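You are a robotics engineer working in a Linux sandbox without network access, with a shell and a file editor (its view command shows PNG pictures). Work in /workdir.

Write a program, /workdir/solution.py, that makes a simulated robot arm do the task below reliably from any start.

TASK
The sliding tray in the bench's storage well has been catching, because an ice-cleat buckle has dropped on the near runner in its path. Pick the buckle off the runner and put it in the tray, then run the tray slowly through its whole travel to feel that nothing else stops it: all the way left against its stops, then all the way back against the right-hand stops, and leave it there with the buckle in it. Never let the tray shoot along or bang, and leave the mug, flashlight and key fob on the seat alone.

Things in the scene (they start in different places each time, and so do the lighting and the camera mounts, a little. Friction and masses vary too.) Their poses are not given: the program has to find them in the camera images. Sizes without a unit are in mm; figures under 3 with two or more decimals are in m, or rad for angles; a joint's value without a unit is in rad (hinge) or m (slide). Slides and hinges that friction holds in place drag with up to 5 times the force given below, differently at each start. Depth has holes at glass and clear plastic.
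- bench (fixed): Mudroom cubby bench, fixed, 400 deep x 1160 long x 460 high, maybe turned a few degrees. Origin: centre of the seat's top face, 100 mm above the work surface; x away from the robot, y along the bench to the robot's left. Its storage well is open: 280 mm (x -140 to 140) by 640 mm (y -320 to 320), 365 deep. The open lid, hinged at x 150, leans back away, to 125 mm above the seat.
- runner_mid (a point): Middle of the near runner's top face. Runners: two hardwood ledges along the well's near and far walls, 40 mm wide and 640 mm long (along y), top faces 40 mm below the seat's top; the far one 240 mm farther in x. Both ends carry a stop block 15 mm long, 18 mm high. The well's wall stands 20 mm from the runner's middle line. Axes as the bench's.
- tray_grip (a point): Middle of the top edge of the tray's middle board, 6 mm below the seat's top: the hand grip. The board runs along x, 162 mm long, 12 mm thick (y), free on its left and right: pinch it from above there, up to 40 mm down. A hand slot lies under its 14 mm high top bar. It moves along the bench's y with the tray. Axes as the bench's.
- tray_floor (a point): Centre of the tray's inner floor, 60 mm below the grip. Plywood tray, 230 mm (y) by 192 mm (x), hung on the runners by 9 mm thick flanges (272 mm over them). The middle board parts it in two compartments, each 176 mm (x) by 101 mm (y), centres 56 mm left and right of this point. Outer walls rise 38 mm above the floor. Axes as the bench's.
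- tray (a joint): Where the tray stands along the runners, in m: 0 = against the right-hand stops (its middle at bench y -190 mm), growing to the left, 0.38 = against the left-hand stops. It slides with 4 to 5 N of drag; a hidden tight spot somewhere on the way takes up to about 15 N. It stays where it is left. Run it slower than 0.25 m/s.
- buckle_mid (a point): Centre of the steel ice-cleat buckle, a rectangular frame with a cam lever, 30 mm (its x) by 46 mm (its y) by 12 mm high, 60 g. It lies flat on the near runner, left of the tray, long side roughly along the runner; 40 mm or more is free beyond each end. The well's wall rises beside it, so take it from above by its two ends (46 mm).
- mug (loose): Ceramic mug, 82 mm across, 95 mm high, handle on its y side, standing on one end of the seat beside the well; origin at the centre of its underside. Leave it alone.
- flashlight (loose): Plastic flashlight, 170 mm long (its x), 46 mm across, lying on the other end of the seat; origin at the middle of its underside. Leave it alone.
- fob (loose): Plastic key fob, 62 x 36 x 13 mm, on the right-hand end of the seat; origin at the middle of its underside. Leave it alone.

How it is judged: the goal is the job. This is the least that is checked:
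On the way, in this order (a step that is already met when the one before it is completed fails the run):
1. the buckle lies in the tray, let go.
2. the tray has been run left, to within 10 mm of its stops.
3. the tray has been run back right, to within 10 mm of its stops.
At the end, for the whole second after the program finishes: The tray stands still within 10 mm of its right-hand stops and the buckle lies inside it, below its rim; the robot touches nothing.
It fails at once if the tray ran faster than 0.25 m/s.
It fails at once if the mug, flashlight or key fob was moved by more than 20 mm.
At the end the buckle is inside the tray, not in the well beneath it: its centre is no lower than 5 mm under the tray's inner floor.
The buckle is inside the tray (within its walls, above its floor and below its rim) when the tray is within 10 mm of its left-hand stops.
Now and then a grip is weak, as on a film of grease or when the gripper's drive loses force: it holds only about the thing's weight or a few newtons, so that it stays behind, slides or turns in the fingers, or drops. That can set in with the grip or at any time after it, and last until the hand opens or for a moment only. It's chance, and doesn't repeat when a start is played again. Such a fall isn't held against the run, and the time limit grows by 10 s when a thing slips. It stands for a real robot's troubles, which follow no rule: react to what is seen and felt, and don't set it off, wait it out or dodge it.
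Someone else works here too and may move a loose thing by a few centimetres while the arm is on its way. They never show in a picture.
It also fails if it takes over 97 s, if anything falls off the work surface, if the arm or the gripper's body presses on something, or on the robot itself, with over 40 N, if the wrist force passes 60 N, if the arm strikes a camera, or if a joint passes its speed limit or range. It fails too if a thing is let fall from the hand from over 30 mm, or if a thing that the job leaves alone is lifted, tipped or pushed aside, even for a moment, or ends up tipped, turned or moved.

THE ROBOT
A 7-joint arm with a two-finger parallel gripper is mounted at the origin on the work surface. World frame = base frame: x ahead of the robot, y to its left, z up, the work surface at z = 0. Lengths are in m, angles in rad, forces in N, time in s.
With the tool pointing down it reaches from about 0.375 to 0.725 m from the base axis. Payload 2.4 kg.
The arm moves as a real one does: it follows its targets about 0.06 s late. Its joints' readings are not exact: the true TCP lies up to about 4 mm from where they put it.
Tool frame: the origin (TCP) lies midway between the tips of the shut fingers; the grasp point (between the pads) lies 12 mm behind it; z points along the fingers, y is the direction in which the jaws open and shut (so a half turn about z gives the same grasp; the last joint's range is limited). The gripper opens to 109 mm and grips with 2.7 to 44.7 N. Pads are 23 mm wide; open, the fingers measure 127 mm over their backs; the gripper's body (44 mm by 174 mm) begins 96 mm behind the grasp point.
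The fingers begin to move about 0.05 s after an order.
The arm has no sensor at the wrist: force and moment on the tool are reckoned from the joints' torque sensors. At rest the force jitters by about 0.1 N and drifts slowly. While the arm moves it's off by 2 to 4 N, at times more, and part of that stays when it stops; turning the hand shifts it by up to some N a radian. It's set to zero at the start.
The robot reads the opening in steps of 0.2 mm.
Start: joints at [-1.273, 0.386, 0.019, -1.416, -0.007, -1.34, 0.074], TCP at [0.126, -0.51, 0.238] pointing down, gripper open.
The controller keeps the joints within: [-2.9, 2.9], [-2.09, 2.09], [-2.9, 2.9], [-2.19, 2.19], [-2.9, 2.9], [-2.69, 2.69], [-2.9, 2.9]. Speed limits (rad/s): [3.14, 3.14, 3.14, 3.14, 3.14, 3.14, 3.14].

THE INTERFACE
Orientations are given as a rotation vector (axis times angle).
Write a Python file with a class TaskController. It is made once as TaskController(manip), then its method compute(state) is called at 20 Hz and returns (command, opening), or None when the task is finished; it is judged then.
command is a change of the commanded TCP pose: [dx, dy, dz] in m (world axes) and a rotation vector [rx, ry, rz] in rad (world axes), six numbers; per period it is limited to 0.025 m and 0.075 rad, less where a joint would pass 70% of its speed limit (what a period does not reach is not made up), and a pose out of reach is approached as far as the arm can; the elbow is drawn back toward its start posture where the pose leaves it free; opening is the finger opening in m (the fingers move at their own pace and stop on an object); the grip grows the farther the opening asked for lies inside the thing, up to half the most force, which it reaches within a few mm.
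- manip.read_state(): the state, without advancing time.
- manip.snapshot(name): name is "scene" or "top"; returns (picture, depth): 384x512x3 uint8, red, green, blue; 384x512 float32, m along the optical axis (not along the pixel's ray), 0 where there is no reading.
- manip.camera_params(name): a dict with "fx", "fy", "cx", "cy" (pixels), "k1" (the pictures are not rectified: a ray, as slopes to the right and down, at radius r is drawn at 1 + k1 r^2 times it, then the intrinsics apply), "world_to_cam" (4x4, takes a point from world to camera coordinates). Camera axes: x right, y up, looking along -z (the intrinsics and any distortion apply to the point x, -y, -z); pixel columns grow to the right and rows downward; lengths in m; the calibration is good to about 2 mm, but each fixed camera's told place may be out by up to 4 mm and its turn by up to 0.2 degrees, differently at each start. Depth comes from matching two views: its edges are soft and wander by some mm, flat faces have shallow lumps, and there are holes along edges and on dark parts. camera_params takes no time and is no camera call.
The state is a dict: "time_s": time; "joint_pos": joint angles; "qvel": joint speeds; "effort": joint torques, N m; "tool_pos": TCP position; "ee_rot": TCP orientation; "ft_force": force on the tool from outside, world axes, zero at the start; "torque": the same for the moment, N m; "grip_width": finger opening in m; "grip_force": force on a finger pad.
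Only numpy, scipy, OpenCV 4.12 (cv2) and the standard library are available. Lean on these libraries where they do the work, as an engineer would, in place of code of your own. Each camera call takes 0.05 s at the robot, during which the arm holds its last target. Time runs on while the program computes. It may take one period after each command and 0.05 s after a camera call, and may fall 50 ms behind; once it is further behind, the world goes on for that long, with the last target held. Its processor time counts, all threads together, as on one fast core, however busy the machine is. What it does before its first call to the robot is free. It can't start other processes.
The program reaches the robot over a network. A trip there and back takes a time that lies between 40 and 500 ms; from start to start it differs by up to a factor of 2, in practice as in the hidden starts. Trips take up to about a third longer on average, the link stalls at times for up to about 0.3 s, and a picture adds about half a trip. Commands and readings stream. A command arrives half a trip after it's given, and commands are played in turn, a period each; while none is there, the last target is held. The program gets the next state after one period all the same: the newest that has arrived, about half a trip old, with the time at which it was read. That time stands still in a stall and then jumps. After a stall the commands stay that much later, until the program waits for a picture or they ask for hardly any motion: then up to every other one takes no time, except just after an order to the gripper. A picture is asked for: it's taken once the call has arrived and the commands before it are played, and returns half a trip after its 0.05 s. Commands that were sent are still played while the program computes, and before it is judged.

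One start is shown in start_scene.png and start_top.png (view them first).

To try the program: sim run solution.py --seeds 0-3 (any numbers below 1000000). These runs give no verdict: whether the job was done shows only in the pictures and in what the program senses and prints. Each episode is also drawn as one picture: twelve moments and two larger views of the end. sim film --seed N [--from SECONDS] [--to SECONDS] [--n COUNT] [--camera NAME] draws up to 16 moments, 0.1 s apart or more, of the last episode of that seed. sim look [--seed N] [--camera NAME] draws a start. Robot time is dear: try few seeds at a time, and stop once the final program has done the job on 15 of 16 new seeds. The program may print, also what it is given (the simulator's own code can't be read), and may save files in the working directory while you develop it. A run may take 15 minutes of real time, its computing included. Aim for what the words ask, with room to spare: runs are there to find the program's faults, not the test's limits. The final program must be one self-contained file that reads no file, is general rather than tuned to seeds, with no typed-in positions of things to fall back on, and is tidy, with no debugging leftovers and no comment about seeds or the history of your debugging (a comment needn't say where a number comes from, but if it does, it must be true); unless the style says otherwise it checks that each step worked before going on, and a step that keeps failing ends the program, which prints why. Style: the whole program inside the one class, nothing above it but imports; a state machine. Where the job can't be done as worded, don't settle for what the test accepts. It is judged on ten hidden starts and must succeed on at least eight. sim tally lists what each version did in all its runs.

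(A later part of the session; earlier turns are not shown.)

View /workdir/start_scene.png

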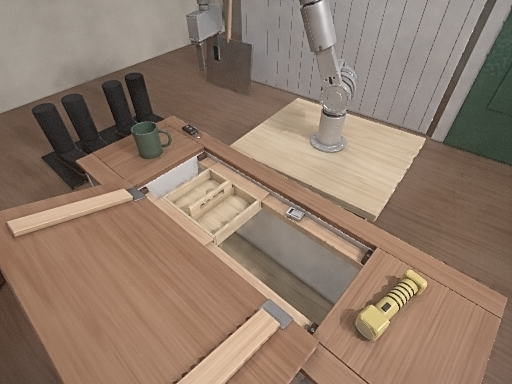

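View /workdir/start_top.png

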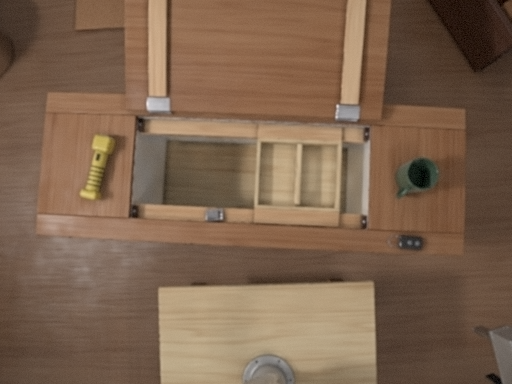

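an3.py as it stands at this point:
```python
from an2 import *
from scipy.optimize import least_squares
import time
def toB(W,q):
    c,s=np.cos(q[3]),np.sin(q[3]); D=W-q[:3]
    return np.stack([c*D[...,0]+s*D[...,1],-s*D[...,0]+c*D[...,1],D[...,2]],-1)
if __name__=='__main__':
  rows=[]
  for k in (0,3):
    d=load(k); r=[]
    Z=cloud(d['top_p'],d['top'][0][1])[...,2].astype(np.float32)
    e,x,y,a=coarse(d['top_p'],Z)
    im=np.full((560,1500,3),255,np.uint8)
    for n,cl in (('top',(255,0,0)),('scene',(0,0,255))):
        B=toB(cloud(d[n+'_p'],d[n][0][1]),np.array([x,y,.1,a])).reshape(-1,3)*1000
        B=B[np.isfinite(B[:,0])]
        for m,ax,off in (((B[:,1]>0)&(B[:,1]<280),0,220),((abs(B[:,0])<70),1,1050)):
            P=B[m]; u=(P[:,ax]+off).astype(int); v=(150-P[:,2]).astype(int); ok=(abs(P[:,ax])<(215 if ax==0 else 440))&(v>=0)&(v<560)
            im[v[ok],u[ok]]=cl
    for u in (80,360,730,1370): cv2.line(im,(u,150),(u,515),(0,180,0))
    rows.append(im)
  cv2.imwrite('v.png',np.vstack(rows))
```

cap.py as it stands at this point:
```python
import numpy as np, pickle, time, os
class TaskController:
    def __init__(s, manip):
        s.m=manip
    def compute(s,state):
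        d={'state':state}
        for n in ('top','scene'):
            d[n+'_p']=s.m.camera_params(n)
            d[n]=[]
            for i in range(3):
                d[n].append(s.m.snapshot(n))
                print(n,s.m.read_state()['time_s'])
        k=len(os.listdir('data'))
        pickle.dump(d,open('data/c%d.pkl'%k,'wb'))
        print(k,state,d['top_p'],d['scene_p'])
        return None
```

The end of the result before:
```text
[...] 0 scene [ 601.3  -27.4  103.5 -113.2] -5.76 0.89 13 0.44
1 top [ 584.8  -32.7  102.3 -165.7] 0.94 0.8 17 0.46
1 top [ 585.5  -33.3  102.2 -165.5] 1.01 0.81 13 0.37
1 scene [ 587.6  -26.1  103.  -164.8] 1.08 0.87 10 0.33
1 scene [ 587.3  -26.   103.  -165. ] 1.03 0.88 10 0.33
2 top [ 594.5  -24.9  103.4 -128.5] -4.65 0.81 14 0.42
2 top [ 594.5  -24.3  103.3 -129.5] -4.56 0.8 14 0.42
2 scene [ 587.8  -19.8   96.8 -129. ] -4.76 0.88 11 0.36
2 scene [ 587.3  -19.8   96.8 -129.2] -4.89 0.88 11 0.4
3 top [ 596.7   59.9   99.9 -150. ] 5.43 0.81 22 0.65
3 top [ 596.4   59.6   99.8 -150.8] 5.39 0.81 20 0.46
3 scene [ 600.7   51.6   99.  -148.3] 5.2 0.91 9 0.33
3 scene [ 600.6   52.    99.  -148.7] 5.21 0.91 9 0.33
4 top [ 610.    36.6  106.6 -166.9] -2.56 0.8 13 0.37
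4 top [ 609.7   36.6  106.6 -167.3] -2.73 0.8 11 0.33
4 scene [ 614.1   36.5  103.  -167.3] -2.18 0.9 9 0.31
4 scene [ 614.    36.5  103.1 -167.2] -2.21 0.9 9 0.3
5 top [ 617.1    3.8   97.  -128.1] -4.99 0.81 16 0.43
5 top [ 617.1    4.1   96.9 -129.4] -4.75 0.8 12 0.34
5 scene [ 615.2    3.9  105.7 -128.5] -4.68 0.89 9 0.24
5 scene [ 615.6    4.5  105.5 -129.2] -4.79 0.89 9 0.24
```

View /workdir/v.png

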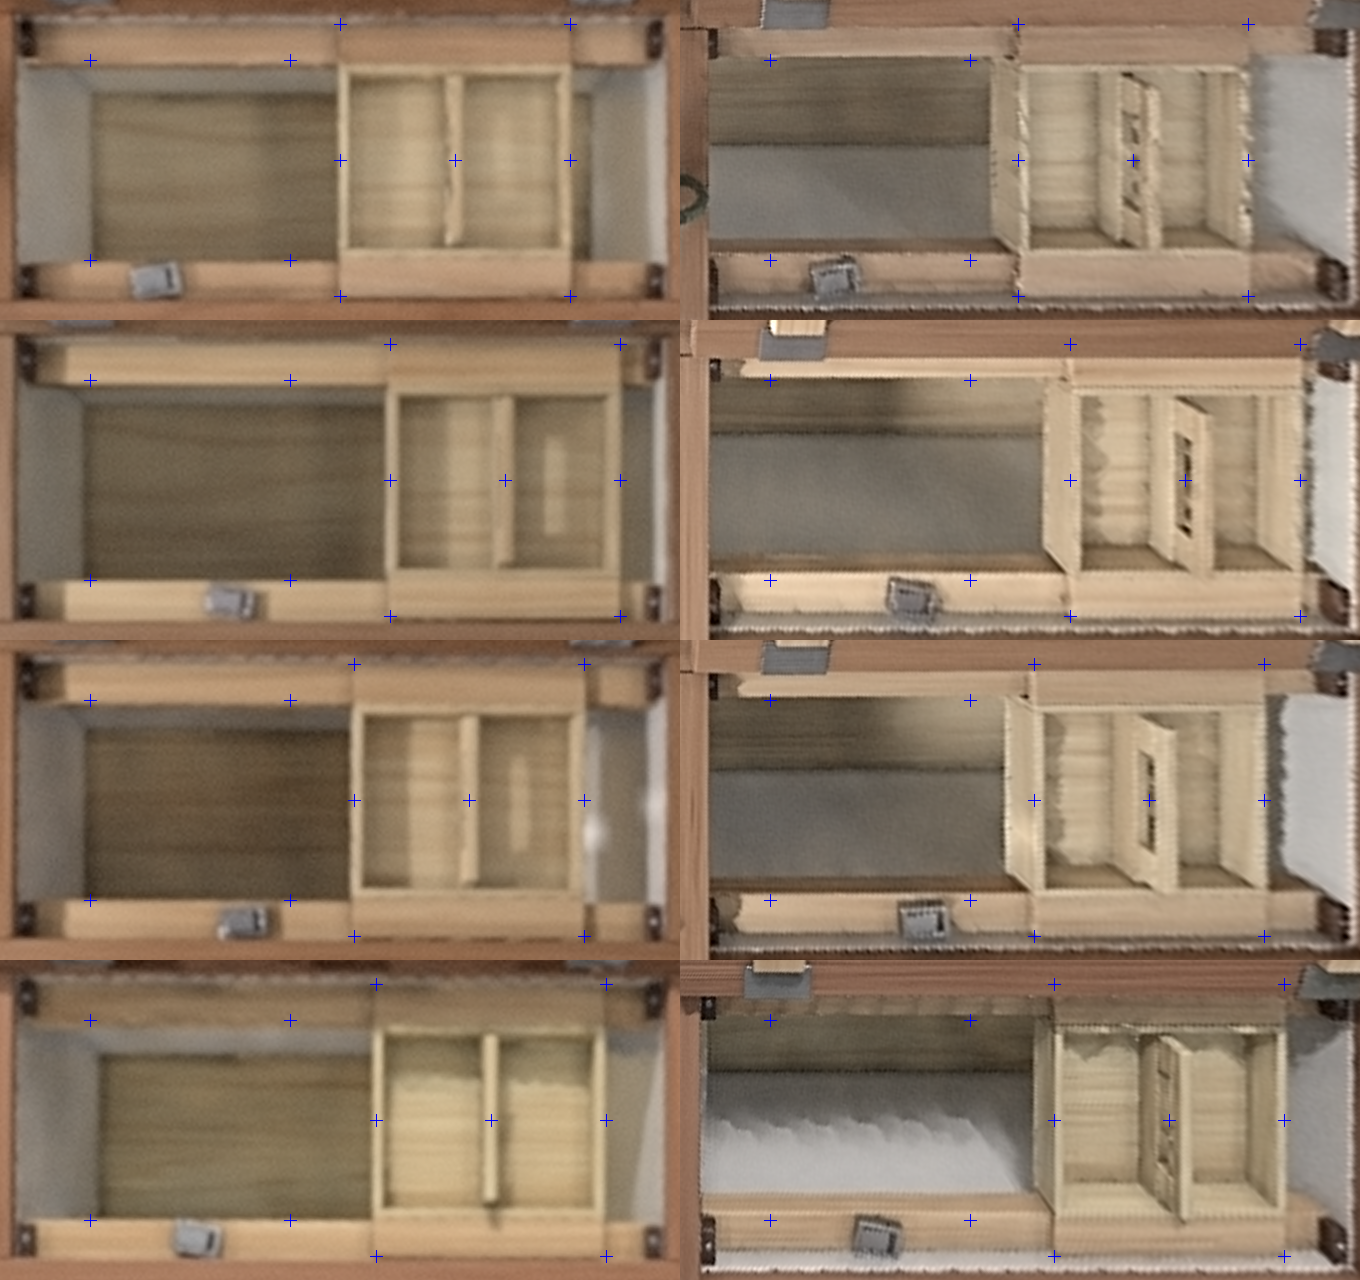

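```bash
cd /workdir; mkdir -p logs; python3 - <<'E'
import re
src='import numpy as np, pickle, cv2, time, os\nfrom scipy.optimize import least_squares\nfrom scipy.spatial.transform import Rotation as R\n'
for f in ('an.py','an2.py','an3.py','an4.py'):
    t=open(f).read().split("if __name__")[0]
    src+='\n'.join(l for l in t.split('\n') if not l.startswith(('import','from')))
src+='''
class TaskController:
    def __init__(s,m):
        s.m=m; s.g=s.run(); s.log=[]; s.pics=[]; s.op=.109; s.tag=''; s.pos=None
    def compute(s,st):
        s.st=st
        if s.pos is None: s.pos=st['tool_pos'].copy(); s.rot=R.from_rotvec(st['ee_rot'])
        try: c=next(s.g)
        except StopIteration:
            n='logs/e%d.pkl'%(time.time()*1000%1e8); pickle.dump((s.log,s.pics,s.q,s.ty),open(n,'wb')); print(n); return None
        s.log.append((s.tag,st,s.pos.copy(),s.op))
        return c,s.op
    def step(s,p,r=None):
        r=s.rot if r is None else r
        c=np.r_[p-s.pos,(r*s.rot.inv()).as_rotvec()]; s.pos=np.array(p); s.rot=r; return c
    def wait(s,t):
        for _ in range(int(t*20)): yield np.zeros(6)
    def move(s,p,T,r=None):
        p0=s.pos.copy(); r0=s.rot; dr=((r0 if r is None else r)*r0.inv()).as_rotvec(); n=int(T*20)
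        for i in range(1,n+1):
            u=i/n; u=u*u*(3-2*u); yield s.step(p0+u*(p-p0),R.from_rotvec(u*dr)*r0)
    def W(s,x,y,z): return s.q[:3]+s.Rb.apply([x,y,z])
    def probe(s,d,v,L,F):
        yield from s.wait(.8)
        d=s.Rb.apply(d); f0=s.st['ft_force'].copy()
        for i in range(int(L/v*20)):
            if -(s.st['ft_force']-f0)@d>F: break
            yield s.step(s.pos+d*v/20)
        yield from s.wait(.8)
    def pic(s):
        s.pics.append((s.st,[(s.m.camera_params(n),s.m.snapshot(n)) for n in ('top','scene')]))
    def run(s):
        s.pic(); (pt,(_,dt)),(ps,(_,ds))=s.pics[0][1]
        Wt=cloud(pt,dt); e,x,y,a=coarse(pt,Wt[...,2].astype(np.float32))
        v=(fit(Wt,np.array([x,y,.1,a]))[0]+fit(cloud(ps,ds),np.array([x,y,.1,a]))[0])/2
        s.q=v[:4]; s.q[2]=.1; s.ty=ty=v[4]; s.Rb=R.from_rotvec([0,0,v[3]]); down=s.Rb*R.from_rotvec([np.pi,0,0])
        s.tag='transit'
        yield from s.move(np.array([.38,-.35,.29]),1.5,R.from_rotvec([0,0,.6])*s.rot)
        s.op=.072
        yield from s.move(s.W(-.1,.02,.05),2,down)
        yield from s.wait(1); s.pic()
        s.op=0.0
        s.tag='down'; yield from s.move(s.W(-.105,.02,-.015),1.5)
        s.tag='wall'; yield from s.probe([-1,0,0],.006,.04,6)
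        s.tag='back'; yield from s.move(s.pos+s.Rb.apply([.01,0,0]),.5)
        s.tag='runner'; yield from s.probe([0,0,-1],.006,.04,6)
        s.pic()
        s.tag='back'; yield from s.move(s.pos+s.Rb.apply([0,0,.003]),.5)
        s.tag='wall2'; yield from s.probe([-1,0,0],.004,.02,6)
        s.tag='back'; yield from s.move(s.pos+s.Rb.apply([.01,0,0]),.5)
        s.tag='up'; yield from s.move(s.pos+[0,0,.07],1)
        s.op=.04
        yield from s.move(s.W(0,ty,.03),1.5)
        yield from s.move(s.W(0,ty,-.028),1.5)
        yield from s.wait(.5)
        s.tag='close'
        for o in np.arange(.04,0.0,-.0008):
            s.op=o; yield np.zeros(6)
        yield from s.wait(1); s.pic()
        s.tag='run'; yield from s.probe([0,1,0],.04,.025,38)
        s.tag='open'; s.op=.04; yield from s.wait(1)
        yield from s.move(s.pos+[0,0,.07],1)
'''
open('exp1.py','w').write(src)
E
sim run exp1.py --seeds 0; ls pics logs
```

```text
seed 0: ran (40.87 s, 0.45 s of it while the program computed)
  peaks (forces smoothed over 0.04 s; joint_speed as a share of its limit): {'wrist_N': 15.14, 'joint_speed': 0.19}
  printed:
    logs/e15047001.pkl
seed 0 drawn, picture: /workdir/pics/film_7_0.png
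1 run
logs:
e15047001.pkl

pics:
film_7_0.png
```

```bash
cd /workdir; cat > lg.py <<'E'
import pickle,sys,numpy as np,cv2
from scipy.spatial.transform import Rotation as R
np.set_printoptions(suppress=True,linewidth=200,precision=1,floatmode='fixed')
log,pics,q,ty=pickle.load(open(sys.argv[1],'rb'))
Ri=R.from_rotvec([0,0,q[3]]).inv()
for i,(tag,st,p,op) in enumerate(log):
    if i%4==0: print(i,tag,'%.2f'%st['time_s'],Ri.apply(p-q[:3])*1000,Ri.apply(st['tool_pos']-q[:3])*1000,Ri.apply(st['ft_force']),'%.1f %.1f %.1f'%(op*1000,st['grip_width']*1000,st['grip_force']))
rows=[np.hstack([c[1][0][...,::-1][s] for c,s in zip(pp[1],[np.s_[80:300,120:400],np.s_[60:280,150:430]])]) for pp in pics[1:]]
cv2.imwrite('v.png',cv2.resize(np.vstack(rows),None,fx=2.5,fy=2.5,interpolation=cv2.INTER_CUBIC))
E
python3 lg.py logs/e15047001.pkl
```

View /workdir/v.png

View /workdir/pics/film_7_0.png

```text
0 transit 0.00 [-428.0 -525.7  136.1] [-428.8 -526.3  135.9] [0.0 0.0 0.0] 109.0 108.8 0.0
4 transit 1.12 [-411.3 -512.7  139.9] [-428.8 -526.3  135.9] [ 0.1 -0.6 -0.0] 109.0 108.8 0.0
8 transit 1.32 [-377.8 -486.8  147.6] [-418.4 -519.2  139.4] [-2.1 -0.5 -0.2] 109.0 108.8 0.0
12 transit 1.52 [-334.2 -453.1  157.6] [-387.1 -495.3  147.6] [-2.0 -0.7  0.4] 109.0 108.8 0.0
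16 transit 1.73 [-287.3 -416.9  168.3] [-344.9 -462.7  157.5] [-2.8  0.7 -1.8] 109.0 108.8 0.0
20 transit 1.93 [-243.7 -383.2  178.3] [-299.4 -424.6  166.9] [-1.8  0.4 -2.0] 109.0 108.8 0.0
24 transit 2.12 [-210.2 -357.3  186.0] [-252.4 -388.1  177.6] [-3.6  0.8 -3.2] 109.0 108.8 0.0
28 transit 2.33 [-193.5 -344.3  189.8] [-216.5 -359.8  187.6] [-3.6 -1.3 -1.8] 109.0 108.8 0.0
32 transit 2.52 [-191.2 -337.9  187.8] [-195.6 -345.2  192.2] [-3.3 -0.6 -0.2] 72.0 108.8 0.0
36 transit 2.73 [-185.2 -314.2  178.6] [-193.1 -343.3  192.0] [-4.0 -0.9 -0.8] 72.0 99.8 0.0
40 transit 2.92 [-175.5 -276.3  164.1] [-189.1 -324.9  182.9] [-3.7 -0.6 -1.8] 72.0 74.4 0.0
44 transit 3.12 [-163.4 -228.6  145.7] [-178.5 -288.9  169.9] [-4.6 -3.1 -2.4] 72.0 72.1 0.0
48 transit 3.33 [-149.8 -175.5  125.2] [-167.5 -243.8  152.5] [-5.0 -1.8 -0.9] 72.0 72.1 0.0
52 transit 3.52 [-136.0 -121.3  104.4] [-154.8 -190.9  132.4] [-5.3 -0.6 -1.0] 72.0 72.1 0.0
56 transit 3.73 [-123.0  -70.3   84.8] [-140.7 -136.1  113.3] [-6.1 -2.1 -1.7] 72.0 72.1 0.0
60 transit 3.92 [-112.0  -27.0   68.1] [-126.9  -81.2   93.4] [-8.2 -1.7 -0.6] 72.0 72.1 0.0
64 transit 4.12 [-104.0    4.4   56.0] [-114.4  -34.4   75.9] [-5.1 -4.0 -0.8] 72.0 72.1 0.0
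68 transit 4.33 [-100.2   19.3   50.3] [-107.5    0.2   61.4] [-8.9 -2.6 -2.1] 72.0 72.1 0.0
72 transit 4.53 [-100.0   20.0   50.0] [-102.0   18.5   53.8] [-6.5 -3.8  0.9] 72.0 72.1 0.0
76 transit 4.72 [-100.0   20.0   50.0] [-100.8   18.5   52.7] [-7.3 -2.7 -0.4] 72.0 72.1 0.0
80 transit 4.92 [-100.0   20.0   50.0] [-101.5   17.0   52.6] [-6.7 -2.5 -1.7] 72.0 72.1 0.0
84 transit 5.12 [-100.0   20.0   50.0] [-100.9   17.7   52.6] [-7.1 -3.4 -1.3] 72.0 72.1 0.0
88 transit 5.33 [-100.0   20.0   50.0] [-100.8   18.3   52.5] [-7.0 -3.5 -1.4] 72.0 72.1 0.0
92 down 6.08 [-100.1   20.0   48.2] [-100.7   18.8   52.5] [-6.6 -3.7 -1.4] 0.0 72.1 0.0
96 down 6.28 [-100.7   20.0   41.0] [-100.5   18.3   51.8] [-6.3 -3.5 -2.0] 0.0 62.8 0.0
100 down 6.48 [-101.5   20.0   30.2] [-99.2  18.7  46.5] [-6.4 -2.7  0.4] 0.0 34.2 0.0
104 down 6.68 [-102.5   20.0   17.5] [-101.7   18.5   35.7] [-6.8 -1.4 -1.0] 0.0 5.1 0.0
108 down 6.88 [-103.5   20.0    4.8] [-102.9   18.6   23.1] [-5.9 -1.3 -0.5] 0.0 0.5 0.0
112 down 7.08 [-104.3   20.0   -6.0] [-104.0   18.6   10.1] [-6.7 -2.4 -0.7] 0.0 0.5 0.0
116 down 7.28 [-104.9   20.0  -13.2] [-104.9   18.6   -1.3] [-5.0 -2.8 -1.0] 0.0 0.5 0.0
120 wall 7.48 [-105.0   20.0  -15.0] [-105.5   18.6   -9.4] [-4.6 -3.6 -1.5] 0.0 0.5 0.0
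124 wall 7.68 [-105.0   20.0  -15.0] [-105.8   18.5  -12.5] [-4.7 -1.3 -1.1] 0.0 0.5 0.0
128 wall 7.88 [-105.0   20.0  -15.0] [-106.6   18.4  -12.9] [-4.5 -1.6 -0.8] 0.0 0.5 0.0
132 wall 8.08 [-105.0   20.0  -15.0] [-106.6   18.4  -12.9] [-4.3 -1.2 -1.0] 0.0 0.5 0.0
136 wall 8.28 [-105.3   20.0  -15.0] [-106.0   18.5  -12.6] [-5.6 -2.1 -0.3] 0.0 0.5 0.0
140 wall 8.48 [-106.5   20.0  -15.0] [-105.8   18.5  -12.5] [-5.5 -2.6  0.1] 0.0 0.5 0.0
144 wall 8.68 [-107.7   20.0  -15.0] [-106.1   18.7  -12.4] [-6.1 -2.5 -0.4] 0.0 0.5 0.0
148 wall 8.88 [-108.9   20.0  -15.0] [-107.6   18.7  -13.1] [-6.3 -1.9 -0.6] 0.0 0.5 0.0
152 wall 9.08 [-110.1   20.0  -15.0] [-109.3   18.6  -13.2] [-7.8 -4.3 -0.5] 0.0 0.5 0.0
156 wall 9.28 [-111.3   20.0  -15.0] [-110.5   18.6  -12.7] [-6.9 -3.6  0.9] 0.0 0.5 0.0
160 wall 9.48 [-112.5   20.0  -15.0] [-111.7   18.5  -12.5] [-5.7 -3.6 -1.1] 0.0 0.5 0.0
164 wall 9.68 [-113.7   20.0  -15.0] [-112.9   18.5  -12.5] [-6.4 -4.8 -0.8] 0.0 0.5 0.0
168 wall 9.88 [-114.9   20.0  -15.0] [-114.1   18.5  -12.5] [-6.0 -4.9 -0.2] 0.0 0.5 0.0
172 wall 10.08 [-116.1   20.0  -15.0] [-115.3   18.5  -12.5] [-6.5 -3.9  0.1] 0.0 0.5 0.0
176 wall 10.28 [-117.3   20.0  -15.0] [-116.5   18.5  -12.5] [-5.2 -4.4 -0.3] 0.0 0.5 0.0
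180 wall 10.48 [-118.5   20.0  -15.0] [-117.7   18.5  -12.5] [-5.7 -2.5 -0.4] 0.0 0.5 0.0
184 wall 10.68 [-119.7   20.0  -15.0] [-118.9   18.5  -12.5] [-5.2 -3.1 -0.1] 0.0 0.5 0.0
188 wall 10.88 [-120.9   20.0  -15.0] [-120.1   18.5  -12.5] [-6.4 -2.4  1.1] 0.0 0.5 0.0
192 wall 11.08 [-122.1   20.0  -15.0] [-121.3   18.5  -12.5] [-6.2 -2.9 -1.4] 0.0 0.5 0.0
196 wall 11.28 [-123.3   20.0  -15.0] [-122.5   18.5  -12.5] [-7.4 -3.5 -2.2] 0.0 0.5 0.0
200 wall 11.48 [-124.5   20.0  -15.0] [-123.7   18.5  -12.5] [-7.4 -3.2 -2.6] 0.0 0.5 0.0
204 wall 11.68 [-125.7   20.0  -15.0] [-124.9   18.5  -12.5] [-6.6 -2.5 -1.3] 0.0 0.5 0.0
208 wall 11.88 [-126.9   20.0  -15.0] [-126.1   18.5  -12.5] [-5.3 -2.9 -1.7] 0.0 0.5 0.0
212 wall 12.08 [-128.1   20.0  -15.0] [-127.3   18.5  -12.5] [-5.1 -3.0 -1.7] 0.0 0.5 0.0
216 wall 12.28 [-129.3   20.0  -15.0] [-128.5   18.5  -12.5] [-6.2 -2.5 -1.7] 0.0 0.5 0.0
220 wall 12.48 [-130.5   20.0  -15.0] [-129.7   18.5  -12.5] [-5.4 -2.2 -0.9] 0.0 0.5 0.0
224 wall 12.68 [-131.7   20.0  -15.0] [-130.7   18.6  -12.5] [-5.5 -2.2 -1.3] 0.0 0.5 0.0
228 wall 12.88 [-132.9   20.0  -15.0] [-130.8   18.7  -12.4] [-3.8 -1.8 -1.7] 0.0 0.5 0.6
232 wall 13.08 [-133.8   20.0  -15.0] [-130.9   18.7  -12.3] [ 0.8 -1.8 -4.5] 0.0 0.5 2.7
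236 wall 13.28 [-133.8   20.0  -15.0] [-130.9   18.7  -12.3] [ 2.4 -2.6 -7.0] 0.0 0.5 3.7
240 wall 13.48 [-133.8   20.0  -15.0] [-130.9   18.7  -12.3] [ 2.0 -2.3 -7.9] 0.0 0.5 3.8
244 wall 13.68 [-133.8   20.0  -15.0] [-130.9   18.7  -12.2] [ 2.5 -2.5 -8.8] 0.0 0.5 3.9
248 back 13.88 [-133.5   20.0  -15.0] [-130.9   18.7  -12.2] [ 2.8 -2.2 -9.1] 0.0 0.5 4.0
252 back 14.08 [-128.8   20.0  -15.0] [-130.9   18.7  -12.2] [ 2.7 -2.1 -9.6] 0.0 0.5 4.2
256 back 14.28 [-124.1   20.0  -15.0] [-130.8   18.6  -11.5] [-3.9 -2.9 -3.2] 0.0 0.5 1.4
260 runner 14.48 [-123.8   20.0  -15.0] [-127.4   18.5  -11.9] [-6.4 -3.7 -0.4] 0.0 0.5 0.0
264 runner 14.68 [-123.8   20.0  -15.0] [-125.0   18.3  -12.3] [-7.5 -3.0 -2.5] 0.0 0.5 0.0
268 runner 14.88 [-123.8   20.0  -15.0] [-125.5   18.2  -12.4] [-6.1 -3.7 -1.7] 0.0 0.5 0.0
272 runner 15.08 [-123.8   20.0  -15.0] [-124.9   18.3  -12.5] [-6.9 -3.3 -1.2] 0.0 0.5 0.0
276 runner 15.28 [-123.8   20.0  -15.9] [-124.6   18.2  -12.5] [-6.8 -3.9 -0.9] 0.0 0.5 0.0
280 runner 15.48 [-123.8   20.0  -17.1] [-124.1   18.2  -12.9] [-8.1 -3.9 -1.0] 0.0 0.5 0.0
284 runner 15.68 [-123.8   20.0  -18.3] [-123.4   18.6  -13.7] [-5.2 -3.1 -1.5] 0.0 0.5 0.0
288 runner 15.88 [-123.8   20.0  -19.5] [-123.8   18.7  -15.1] [-7.0 -2.4 -1.1] 0.0 0.5 0.0
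292 runner 16.08 [-123.8   20.0  -20.7] [-124.2   18.6  -16.6] [-6.6 -1.5 -1.0] 0.0 0.5 0.0
296 runner 16.28 [-123.8   20.0  -21.9] [-124.4   18.6  -17.8] [-7.5 -1.8 -0.5] 0.0 0.5 0.0
300 runner 16.48 [-123.8   20.0  -23.1] [-124.5   18.5  -19.1] [-6.6 -2.1 -0.7] 0.0 0.5 0.0
304 runner 16.68 [-123.8   20.0  -24.3] [-124.5   18.5  -20.3] [-7.1 -1.8 -1.3] 0.0 0.5 0.0
308 runner 16.88 [-123.8   20.0  -25.5] [-124.5   18.5  -21.5] [-5.9 -2.6 -0.9] 0.0 0.5 0.0
312 runner 17.08 [-123.8   20.0  -26.7] [-124.5   18.5  -22.7] [-6.1 -2.6  0.3] 0.0 0.5 0.0
316 runner 17.28 [-123.8   20.0  -27.9] [-124.5   18.5  -23.9] [-5.9 -3.2 -0.9] 0.0 0.5 0.0
320 runner 17.48 [-123.8   20.0  -29.1] [-124.5   18.5  -25.1] [-6.8 -5.6 -1.6] 0.0 0.5 0.0
324 runner 17.68 [-123.8   20.0  -30.3] [-124.5   18.5  -26.3] [-7.9 -5.0 -3.0] 0.0 0.5 0.0
328 runner 17.88 [-123.8   20.0  -31.5] [-124.5   18.5  -27.5] [-7.9 -3.0 -2.5] 0.0 0.5 0.0
332 runner 18.08 [-123.8   20.0  -32.7] [-124.5   18.5  -28.7] [-5.9 -2.4 -0.5] 0.0 0.5 0.0
336 runner 18.28 [-123.8   20.0  -33.9] [-124.5   18.5  -29.9] [-5.9 -3.3 -1.6] 0.0 0.5 0.0
340 runner 18.48 [-123.8   20.0  -35.1] [-124.5   18.5  -31.1] [-5.6 -4.3 -0.2] 0.0 0.5 0.0
344 runner 18.68 [-123.8   20.0  -36.3] [-124.5   18.5  -32.3] [-6.8 -3.1 -0.2] 0.0 0.5 0.0
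348 runner 18.88 [-123.8   20.0  -37.5] [-124.5   18.5  -33.5] [-5.6 -4.0 -0.9] 0.0 0.5 0.0
352 runner 19.08 [-123.8   20.0  -38.7] [-124.5   18.5  -34.7] [-4.9 -4.3 -0.8] 0.0 0.5 0.0
356 runner 19.28 [-123.8   20.0  -39.9] [-124.5   18.5  -35.9] [-5.7 -2.7 -1.3] 0.0 0.5 0.0
360 runner 19.48 [-123.8   20.0  -41.1] [-124.5   18.5  -37.1] [-6.1 -2.8 -1.4] 0.0 0.5 0.0
364 runner 19.68 [-123.8   20.0  -42.3] [-124.5   18.5  -38.3] [-5.7 -1.7  0.5] 0.0 0.5 0.0
368 runner 19.88 [-123.8   20.0  -43.5] [-124.5   18.5  -39.5] [-6.2 -2.0 -0.2] 0.0 0.5 0.0
372 runner 20.08 [-123.8   20.0  -44.7] [-124.5   18.5  -40.7] [-6.3 -0.8  0.2] 0.0 0.5 0.0
376 runner 20.28 [-123.8   20.0  -45.3] [-124.5   18.5  -41.0] [-8.4 -1.9  8.7] 0.0 0.5 4.3
380 runner 20.48 [-123.8   20.0  -45.3] [-124.5   18.6  -41.0] [-8.9 -2.1 12.8] 0.0 0.5 6.4
384 runner 20.68 [-123.8   20.0  -45.3] [-124.5   18.5  -41.0] [-8.7 -2.3 12.6] 0.0 0.5 6.3
388 runner 20.88 [-123.8   20.0  -45.3] [-124.5   18.5  -41.0] [-8.9 -2.2 12.4] 0.0 0.5 6.2
392 back 21.63 [-123.8   20.0  -45.0] [-124.5   18.5  -41.0] [-8.7 -2.2 11.8] 0.0 0.5 6.0
396 back 21.83 [-123.8   20.0  -43.4] [-124.5   18.5  -41.0] [-8.7 -1.9 12.0] 0.0 0.5 6.0
400 back 22.03 [-123.8   20.0  -42.3] [-124.5   18.5  -41.0] [-6.7 -1.7 10.5] 0.0 0.5 5.2
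404 wall2 22.23 [-123.8   20.0  -42.3] [-124.5   18.5  -41.0] [-6.0 -1.6  6.7] 0.0 0.5 3.4
408 wall2 22.43 [-123.8   20.0  -42.3] [-124.5   18.5  -41.0] [-5.6 -1.4  6.7] 0.0 0.5 3.4
412 wall2 22.63 [-123.8   20.0  -42.3] [-124.5   18.5  -41.0] [-5.7 -1.7  6.4] 0.0 0.5 3.4
416 wall2 22.83 [-123.8   20.0  -42.3] [-124.5   18.5  -41.0] [-5.7 -1.4  6.7] 0.0 0.5 3.3
420 wall2 23.03 [-124.6   20.0  -42.3] [-124.5   18.5  -41.0] [-5.8 -1.6  6.4] 0.0 0.5 3.3
424 wall2 23.23 [-125.4   20.0  -42.3] [-124.5   18.5  -41.0] [-5.9 -1.7  6.2] 0.0 0.5 3.1
428 wall2 23.43 [-126.2   20.0  -42.3] [-124.5   18.5  -40.9] [-6.0 -1.6  4.9] 0.0 0.5 2.5
432 wall2 23.63 [-127.0   20.0  -42.3] [-124.6   18.5  -40.9] [-4.0 -2.5  1.8] 0.0 0.5 0.9
436 wall2 23.83 [-127.8   20.0  -42.3] [-127.8   18.6  -40.9] [-5.5 -2.4 -1.7] 0.0 0.5 0.0
440 wall2 24.03 [-128.6   20.0  -42.3] [-130.0   18.3  -40.3] [-4.9 -2.6 -2.7] 0.0 0.5 0.0
444 wall2 24.23 [-129.4   20.0  -42.3] [-129.8   18.5  -39.9] [-4.4 -3.1 -2.3] 0.0 0.5 0.0
448 wall2 24.43 [-130.2   20.0  -42.3] [-130.2   18.5  -39.8] [-4.4 -4.1 -1.2] 0.0 0.5 0.0
452 wall2 24.63 [-131.0   20.0  -42.3] [-130.6   18.5  -39.8] [-5.7 -2.4 -1.2] 0.0 0.5 0.0
456 wall2 24.83 [-131.8   20.0  -42.3] [-130.6   18.6  -39.7] [-6.4 -2.5 -1.0] 0.0 0.5 0.3
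460 wall2 25.03 [-132.6   20.0  -42.3] [-130.6   18.6  -39.7] [-2.7 -3.1 -4.2] 0.0 0.5 1.9
464 wall2 25.23 [-133.4   20.0  -42.3] [-130.5   18.6  -39.6] [-0.2 -3.2 -7.0] 0.0 0.5 3.2
468 wall2 25.43 [-133.6   20.0  -42.3] [-130.5   18.6  -39.6] [ 1.6 -2.7 -7.8] 0.0 0.5 3.9
472 wall2 25.63 [-133.6   20.0  -42.3] [-130.5   18.6  -39.6] [ 1.8 -3.0 -8.1] 0.0 0.5 4.2
476 wall2 25.83 [-133.6   20.0  -42.3] [-130.5   18.6  -39.6] [ 2.0 -3.0 -8.1] 0.0 0.5 4.2
480 wall2 26.03 [-133.6   20.0  -42.3] [-130.5   18.6  -39.6] [ 2.0 -2.9 -8.0] 0.0 0.5 4.2
484 back 26.23 [-131.4   20.0  -42.3] [-130.5   18.6  -39.6] [ 2.0 -3.2 -8.3] 0.0 0.5 4.2
488 back 26.43 [-125.8   20.0  -42.3] [-130.5   18.6  -39.5] [ 1.0 -3.7 -8.6] 0.0 0.5 3.8
492 up 26.63 [-123.6   20.0  -41.8] [-130.7   18.6  -38.8] [-7.0 -3.9 -2.0] 0.0 0.5 0.0
496 up 26.83 [-123.6   20.0  -31.4] [-124.7   19.0  -39.2] [-5.6 -4.1 -0.5] 0.0 0.5 0.0
500 up 27.03 [-123.6   20.0  -12.5] [-126.1   18.4  -33.9] [-5.3 -2.3 -1.8] 0.0 0.5 0.0
504 up 27.23 [-123.6   20.0    8.0] [-125.0   18.5  -15.4] [-5.5 -2.2 -2.2] 0.0 0.5 0.0
508 up 27.43 [-123.6   20.0   23.4] [-124.5   18.4    5.9] [-6.3 -2.5  0.7] 0.0 0.5 0.0
512 up 27.63 [-123.2   19.6   27.7] [-124.3   18.6   23.3] [-7.7 -2.3 -2.7] 40.0 0.5 0.0
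516 up 27.83 [-114.4   10.1   27.9] [-124.2   18.6   30.3] [-8.2 -3.4 -1.6] 40.0 0.5 0.0
520 up 28.03 [-96.9  -8.9  28.2] [-118.0   14.0   31.9] [-7.8 -2.4  0.2] 40.0 23.6 0.0
524 up 28.23 [-74.1 -33.5  28.6] [-102.1   -4.7   31.4] [-6.8 -2.9 -1.7] 40.0 39.5 0.0
528 up 28.43 [-49.5 -60.1  29.1] [-80.2 -29.1  31.3] [-7.0 -3.4 -1.3] 40.0 40.0 0.0
532 up 28.63 [-26.7 -84.8  29.5] [-55.8 -55.9  31.7] [-5.3 -2.0 -0.4] 40.0 40.0 0.0
536 up 28.83 [  -9.2 -103.7   29.8] [-32.4 -82.0  32.1] [-7.7 -2.2 -2.2] 40.0 40.0 0.0
540 up 29.03 [  -0.4 -113.2   30.0] [ -12.7 -105.6   32.4] [-7.6 -3.2 -1.0] 40.0 40.0 0.0
544 up 29.23 [   0.0 -113.6   28.4] [  -2.0 -116.0   32.5] [-6.5 -3.3 -2.1] 40.0 40.0 0.0
548 up 29.43 [   0.0 -113.6   22.0] [  -0.8 -115.7   32.2] [-6.0 -2.8 -1.7] 40.0 40.0 0.0
552 up 29.63 [   0.0 -113.6   12.3] [   0.9 -114.8   27.3] [-6.3 -3.2 -2.3] 40.0 40.0 0.0
556 up 29.83 [   0.0 -113.6    1.0] [  -0.9 -114.4   17.5] [-6.2 -1.7 -0.2] 40.0 40.0 0.0
560 up 30.03 [   0.0 -113.6  -10.3] [  -0.8 -114.8    6.2] [-5.1 -3.6  0.0] 40.0 40.0 0.0
564 up 30.15 [   0.0 -113.6  -20.0] [  -0.8 -115.0   -0.6] [-5.8 -1.9  0.3] 40.0 40.0 0.0
568 up 30.43 [   0.0 -113.6  -26.4] [  -0.9 -115.1   -8.2] [-4.8 -3.1 -0.6] 40.0 40.0 0.0
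572 up 30.63 [   0.0 -113.6  -28.0] [  -0.8 -115.1  -16.1] [-6.8 -2.5 -0.5] 40.0 40.0 0.0
576 up 30.83 [   0.0 -113.6  -28.0] [  -0.8 -115.1  -23.2] [-5.5 -2.5  1.8] 40.0 40.0 0.0
580 up 31.03 [   0.0 -113.6  -28.0] [  -0.7 -115.1  -25.5] [-6.7 -3.9  0.4] 40.0 40.0 0.0
584 close 31.23 [   0.0 -113.6  -28.0] [  -0.7 -115.1  -25.6] [-6.2 -3.5  0.1] 38.4 40.0 0.0
588 close 31.43 [   0.0 -113.6  -28.0] [  -0.8 -115.1  -25.8] [-6.1 -3.6 -0.0] 35.2 40.0 0.0
592 close 31.63 [   0.0 -113.6  -28.0] [  -0.8 -115.1  -25.9] [-6.4 -3.7  0.3] 32.0 39.3 0.0
596 close 31.83 [   0.0 -113.6  -28.0] [  -0.8 -115.1  -26.0] [-6.1 -3.4  0.4] 28.8 36.0 0.0
600 close 32.03 [   0.0 -113.6  -28.0] [  -0.9 -115.1  -26.1] [-5.8 -3.4  0.5] 25.6 32.8 0.0
604 close 32.23 [   0.0 -113.6  -28.0] [  -0.9 -115.1  -26.2] [-6.1 -3.4  0.4] 22.4 29.6 0.0
608 close 32.43 [   0.0 -113.6  -28.0] [  -0.9 -115.1  -26.3] [-6.0 -3.2  0.1] 19.2 26.6 0.0
612 close 32.63 [   0.0 -113.6  -28.0] [  -0.8 -115.1  -25.8] [-6.3 -4.7  0.2] 16.0 23.3 0.0
616 close 32.83 [   0.0 -113.6  -28.0] [  -0.7 -115.1  -25.5] [-7.2 -4.3  1.0] 12.8 20.1 0.5
620 close 33.03 [   0.0 -113.6  -28.0] [  -0.4 -113.3  -25.5] [-7.6 -3.3  0.9] 9.6 16.9 0.0
624 close 33.23 [   0.0 -113.6  -28.0] [  -0.4 -111.9  -25.5] [-7.0 -0.3  1.7] 6.4 13.6 1.6
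628 close 33.43 [   0.0 -113.6  -28.0] [  -0.4 -111.1  -25.5] [-6.1  2.9  2.1] 3.2 11.8 22.4
632 close 33.63 [   0.0 -113.6  -28.0] [  -0.4 -111.1  -25.5] [-6.5  3.2  1.6] 0.8 11.8 22.4
636 close 33.83 [   0.0 -113.6  -28.0] [  -0.4 -111.1  -25.5] [-6.3  3.1  1.6] 0.8 11.8 22.4
640 close 34.03 [   0.0 -113.6  -28.0] [  -0.4 -111.1  -25.5] [-6.6  3.1  1.6] 0.8 11.8 22.4
644 close 34.23 [   0.0 -113.6  -28.0] [  -0.4 -111.1  -25.5] [-6.3  3.1  1.6] 0.8 11.8 22.4
648 close 34.43 [   0.0 -113.6  -28.0] [  -0.4 -111.1  -25.5] [-6.3  3.1  1.7] 0.8 11.8 22.4
652 run 34.63 [   0.0 -113.6  -28.0] [  -0.4 -111.1  -25.5] [-6.3  3.0  1.8] 0.8 11.8 22.4
656 run 35.42 [   0.0 -113.6  -28.0] [  -0.4 -111.1  -25.5] [-6.3  3.0  1.7] 0.8 11.8 22.4
660 run 35.62 [   0.0 -113.6  -28.0] [  -0.4 -111.1  -25.5] [-6.5  2.8  1.9] 0.8 11.8 22.4
664 run 35.82 [   0.0 -113.6  -28.0] [  -0.4 -111.1  -25.5] [-6.6  2.6  1.8] 0.8 11.8 22.4
668 run 36.02 [   0.0 -111.6  -28.0] [  -0.4 -111.1  -25.5] [-6.6  2.5  1.8] 0.8 11.8 22.4
672 run 36.22 [   0.0 -103.6  -28.0] [  -0.4 -111.1  -25.5] [-5.8  2.7  1.7] 0.8 11.8 22.4
676 run 36.42 [  0.0 -95.6 -28.0] [  -0.4 -111.1  -25.5] [-7.0 -3.9 -1.3] 0.8 12.0 22.4
680 run 36.62 [  0.0 -89.6 -28.0] [  -0.3 -111.1  -25.5] [ -4.2 -11.9  -6.7] 0.8 12.0 22.5
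684 run 36.82 [  0.0 -89.6 -28.0] [  -0.3 -108.4  -25.5] [ -1.2 -14.6  -5.9] 0.8 12.0 22.5
688 run 37.02 [  0.0 -89.6 -28.0] [  -0.3 -107.7  -25.5] [ -1.0 -13.5  -6.4] 0.8 12.0 22.5
692 run 37.22 [  0.0 -89.6 -28.0] [  -0.3 -107.7  -25.5] [ -0.9 -13.9  -6.1] 0.8 12.0 22.5
696 open 37.42 [  0.0 -89.6 -28.0] [  -0.3 -107.7  -25.5] [ -1.0 -13.9  -6.1] 40.0 12.0 22.5
700 open 37.62 [  0.0 -89.6 -28.0] [  -0.3 -107.7  -25.5] [ -0.8 -14.1  -6.2] 40.0 12.0 22.5
704 open 37.82 [  0.0 -89.6 -28.0] [ -0.6 -96.3 -25.3] [-6.2 -3.0 -1.4] 40.0 34.9 1.0
708 open 38.02 [  0.0 -89.6 -28.0] [ -0.7 -93.7 -25.3] [-6.1 -5.4 -3.0] 40.0 40.0 1.4
712 open 38.22 [  0.0 -89.6 -28.0] [ -0.7 -93.7 -25.3] [-4.7 -7.0 -4.2] 40.0 40.0 1.9
716 open 38.42 [  0.0 -89.6 -27.5] [ -0.7 -93.6 -25.3] [-3.9 -8.2 -4.3] 40.0 40.0 2.6
720 open 38.62 [  0.0 -89.6 -17.1] [ -0.7 -93.6 -25.3] [-3.7 -8.3 -4.6] 40.0 40.0 2.7
724 open 38.82 [  0.0 -89.6   1.8] [ -4.0 -93.6 -20.4] [-5.9 -9.0 -7.5] 40.0 40.0 3.1
728 open 39.02 [  0.0 -89.6  22.3] [ -4.9 -87.1  -2.7] [-8.8 -5.3  0.8] 40.0 40.0 0.0
732 open 39.22 [  0.0 -89.6  37.7] [ -1.4 -84.9  19.8] [-7.2 -3.3 -1.6] 40.0 40.0 0.0
```

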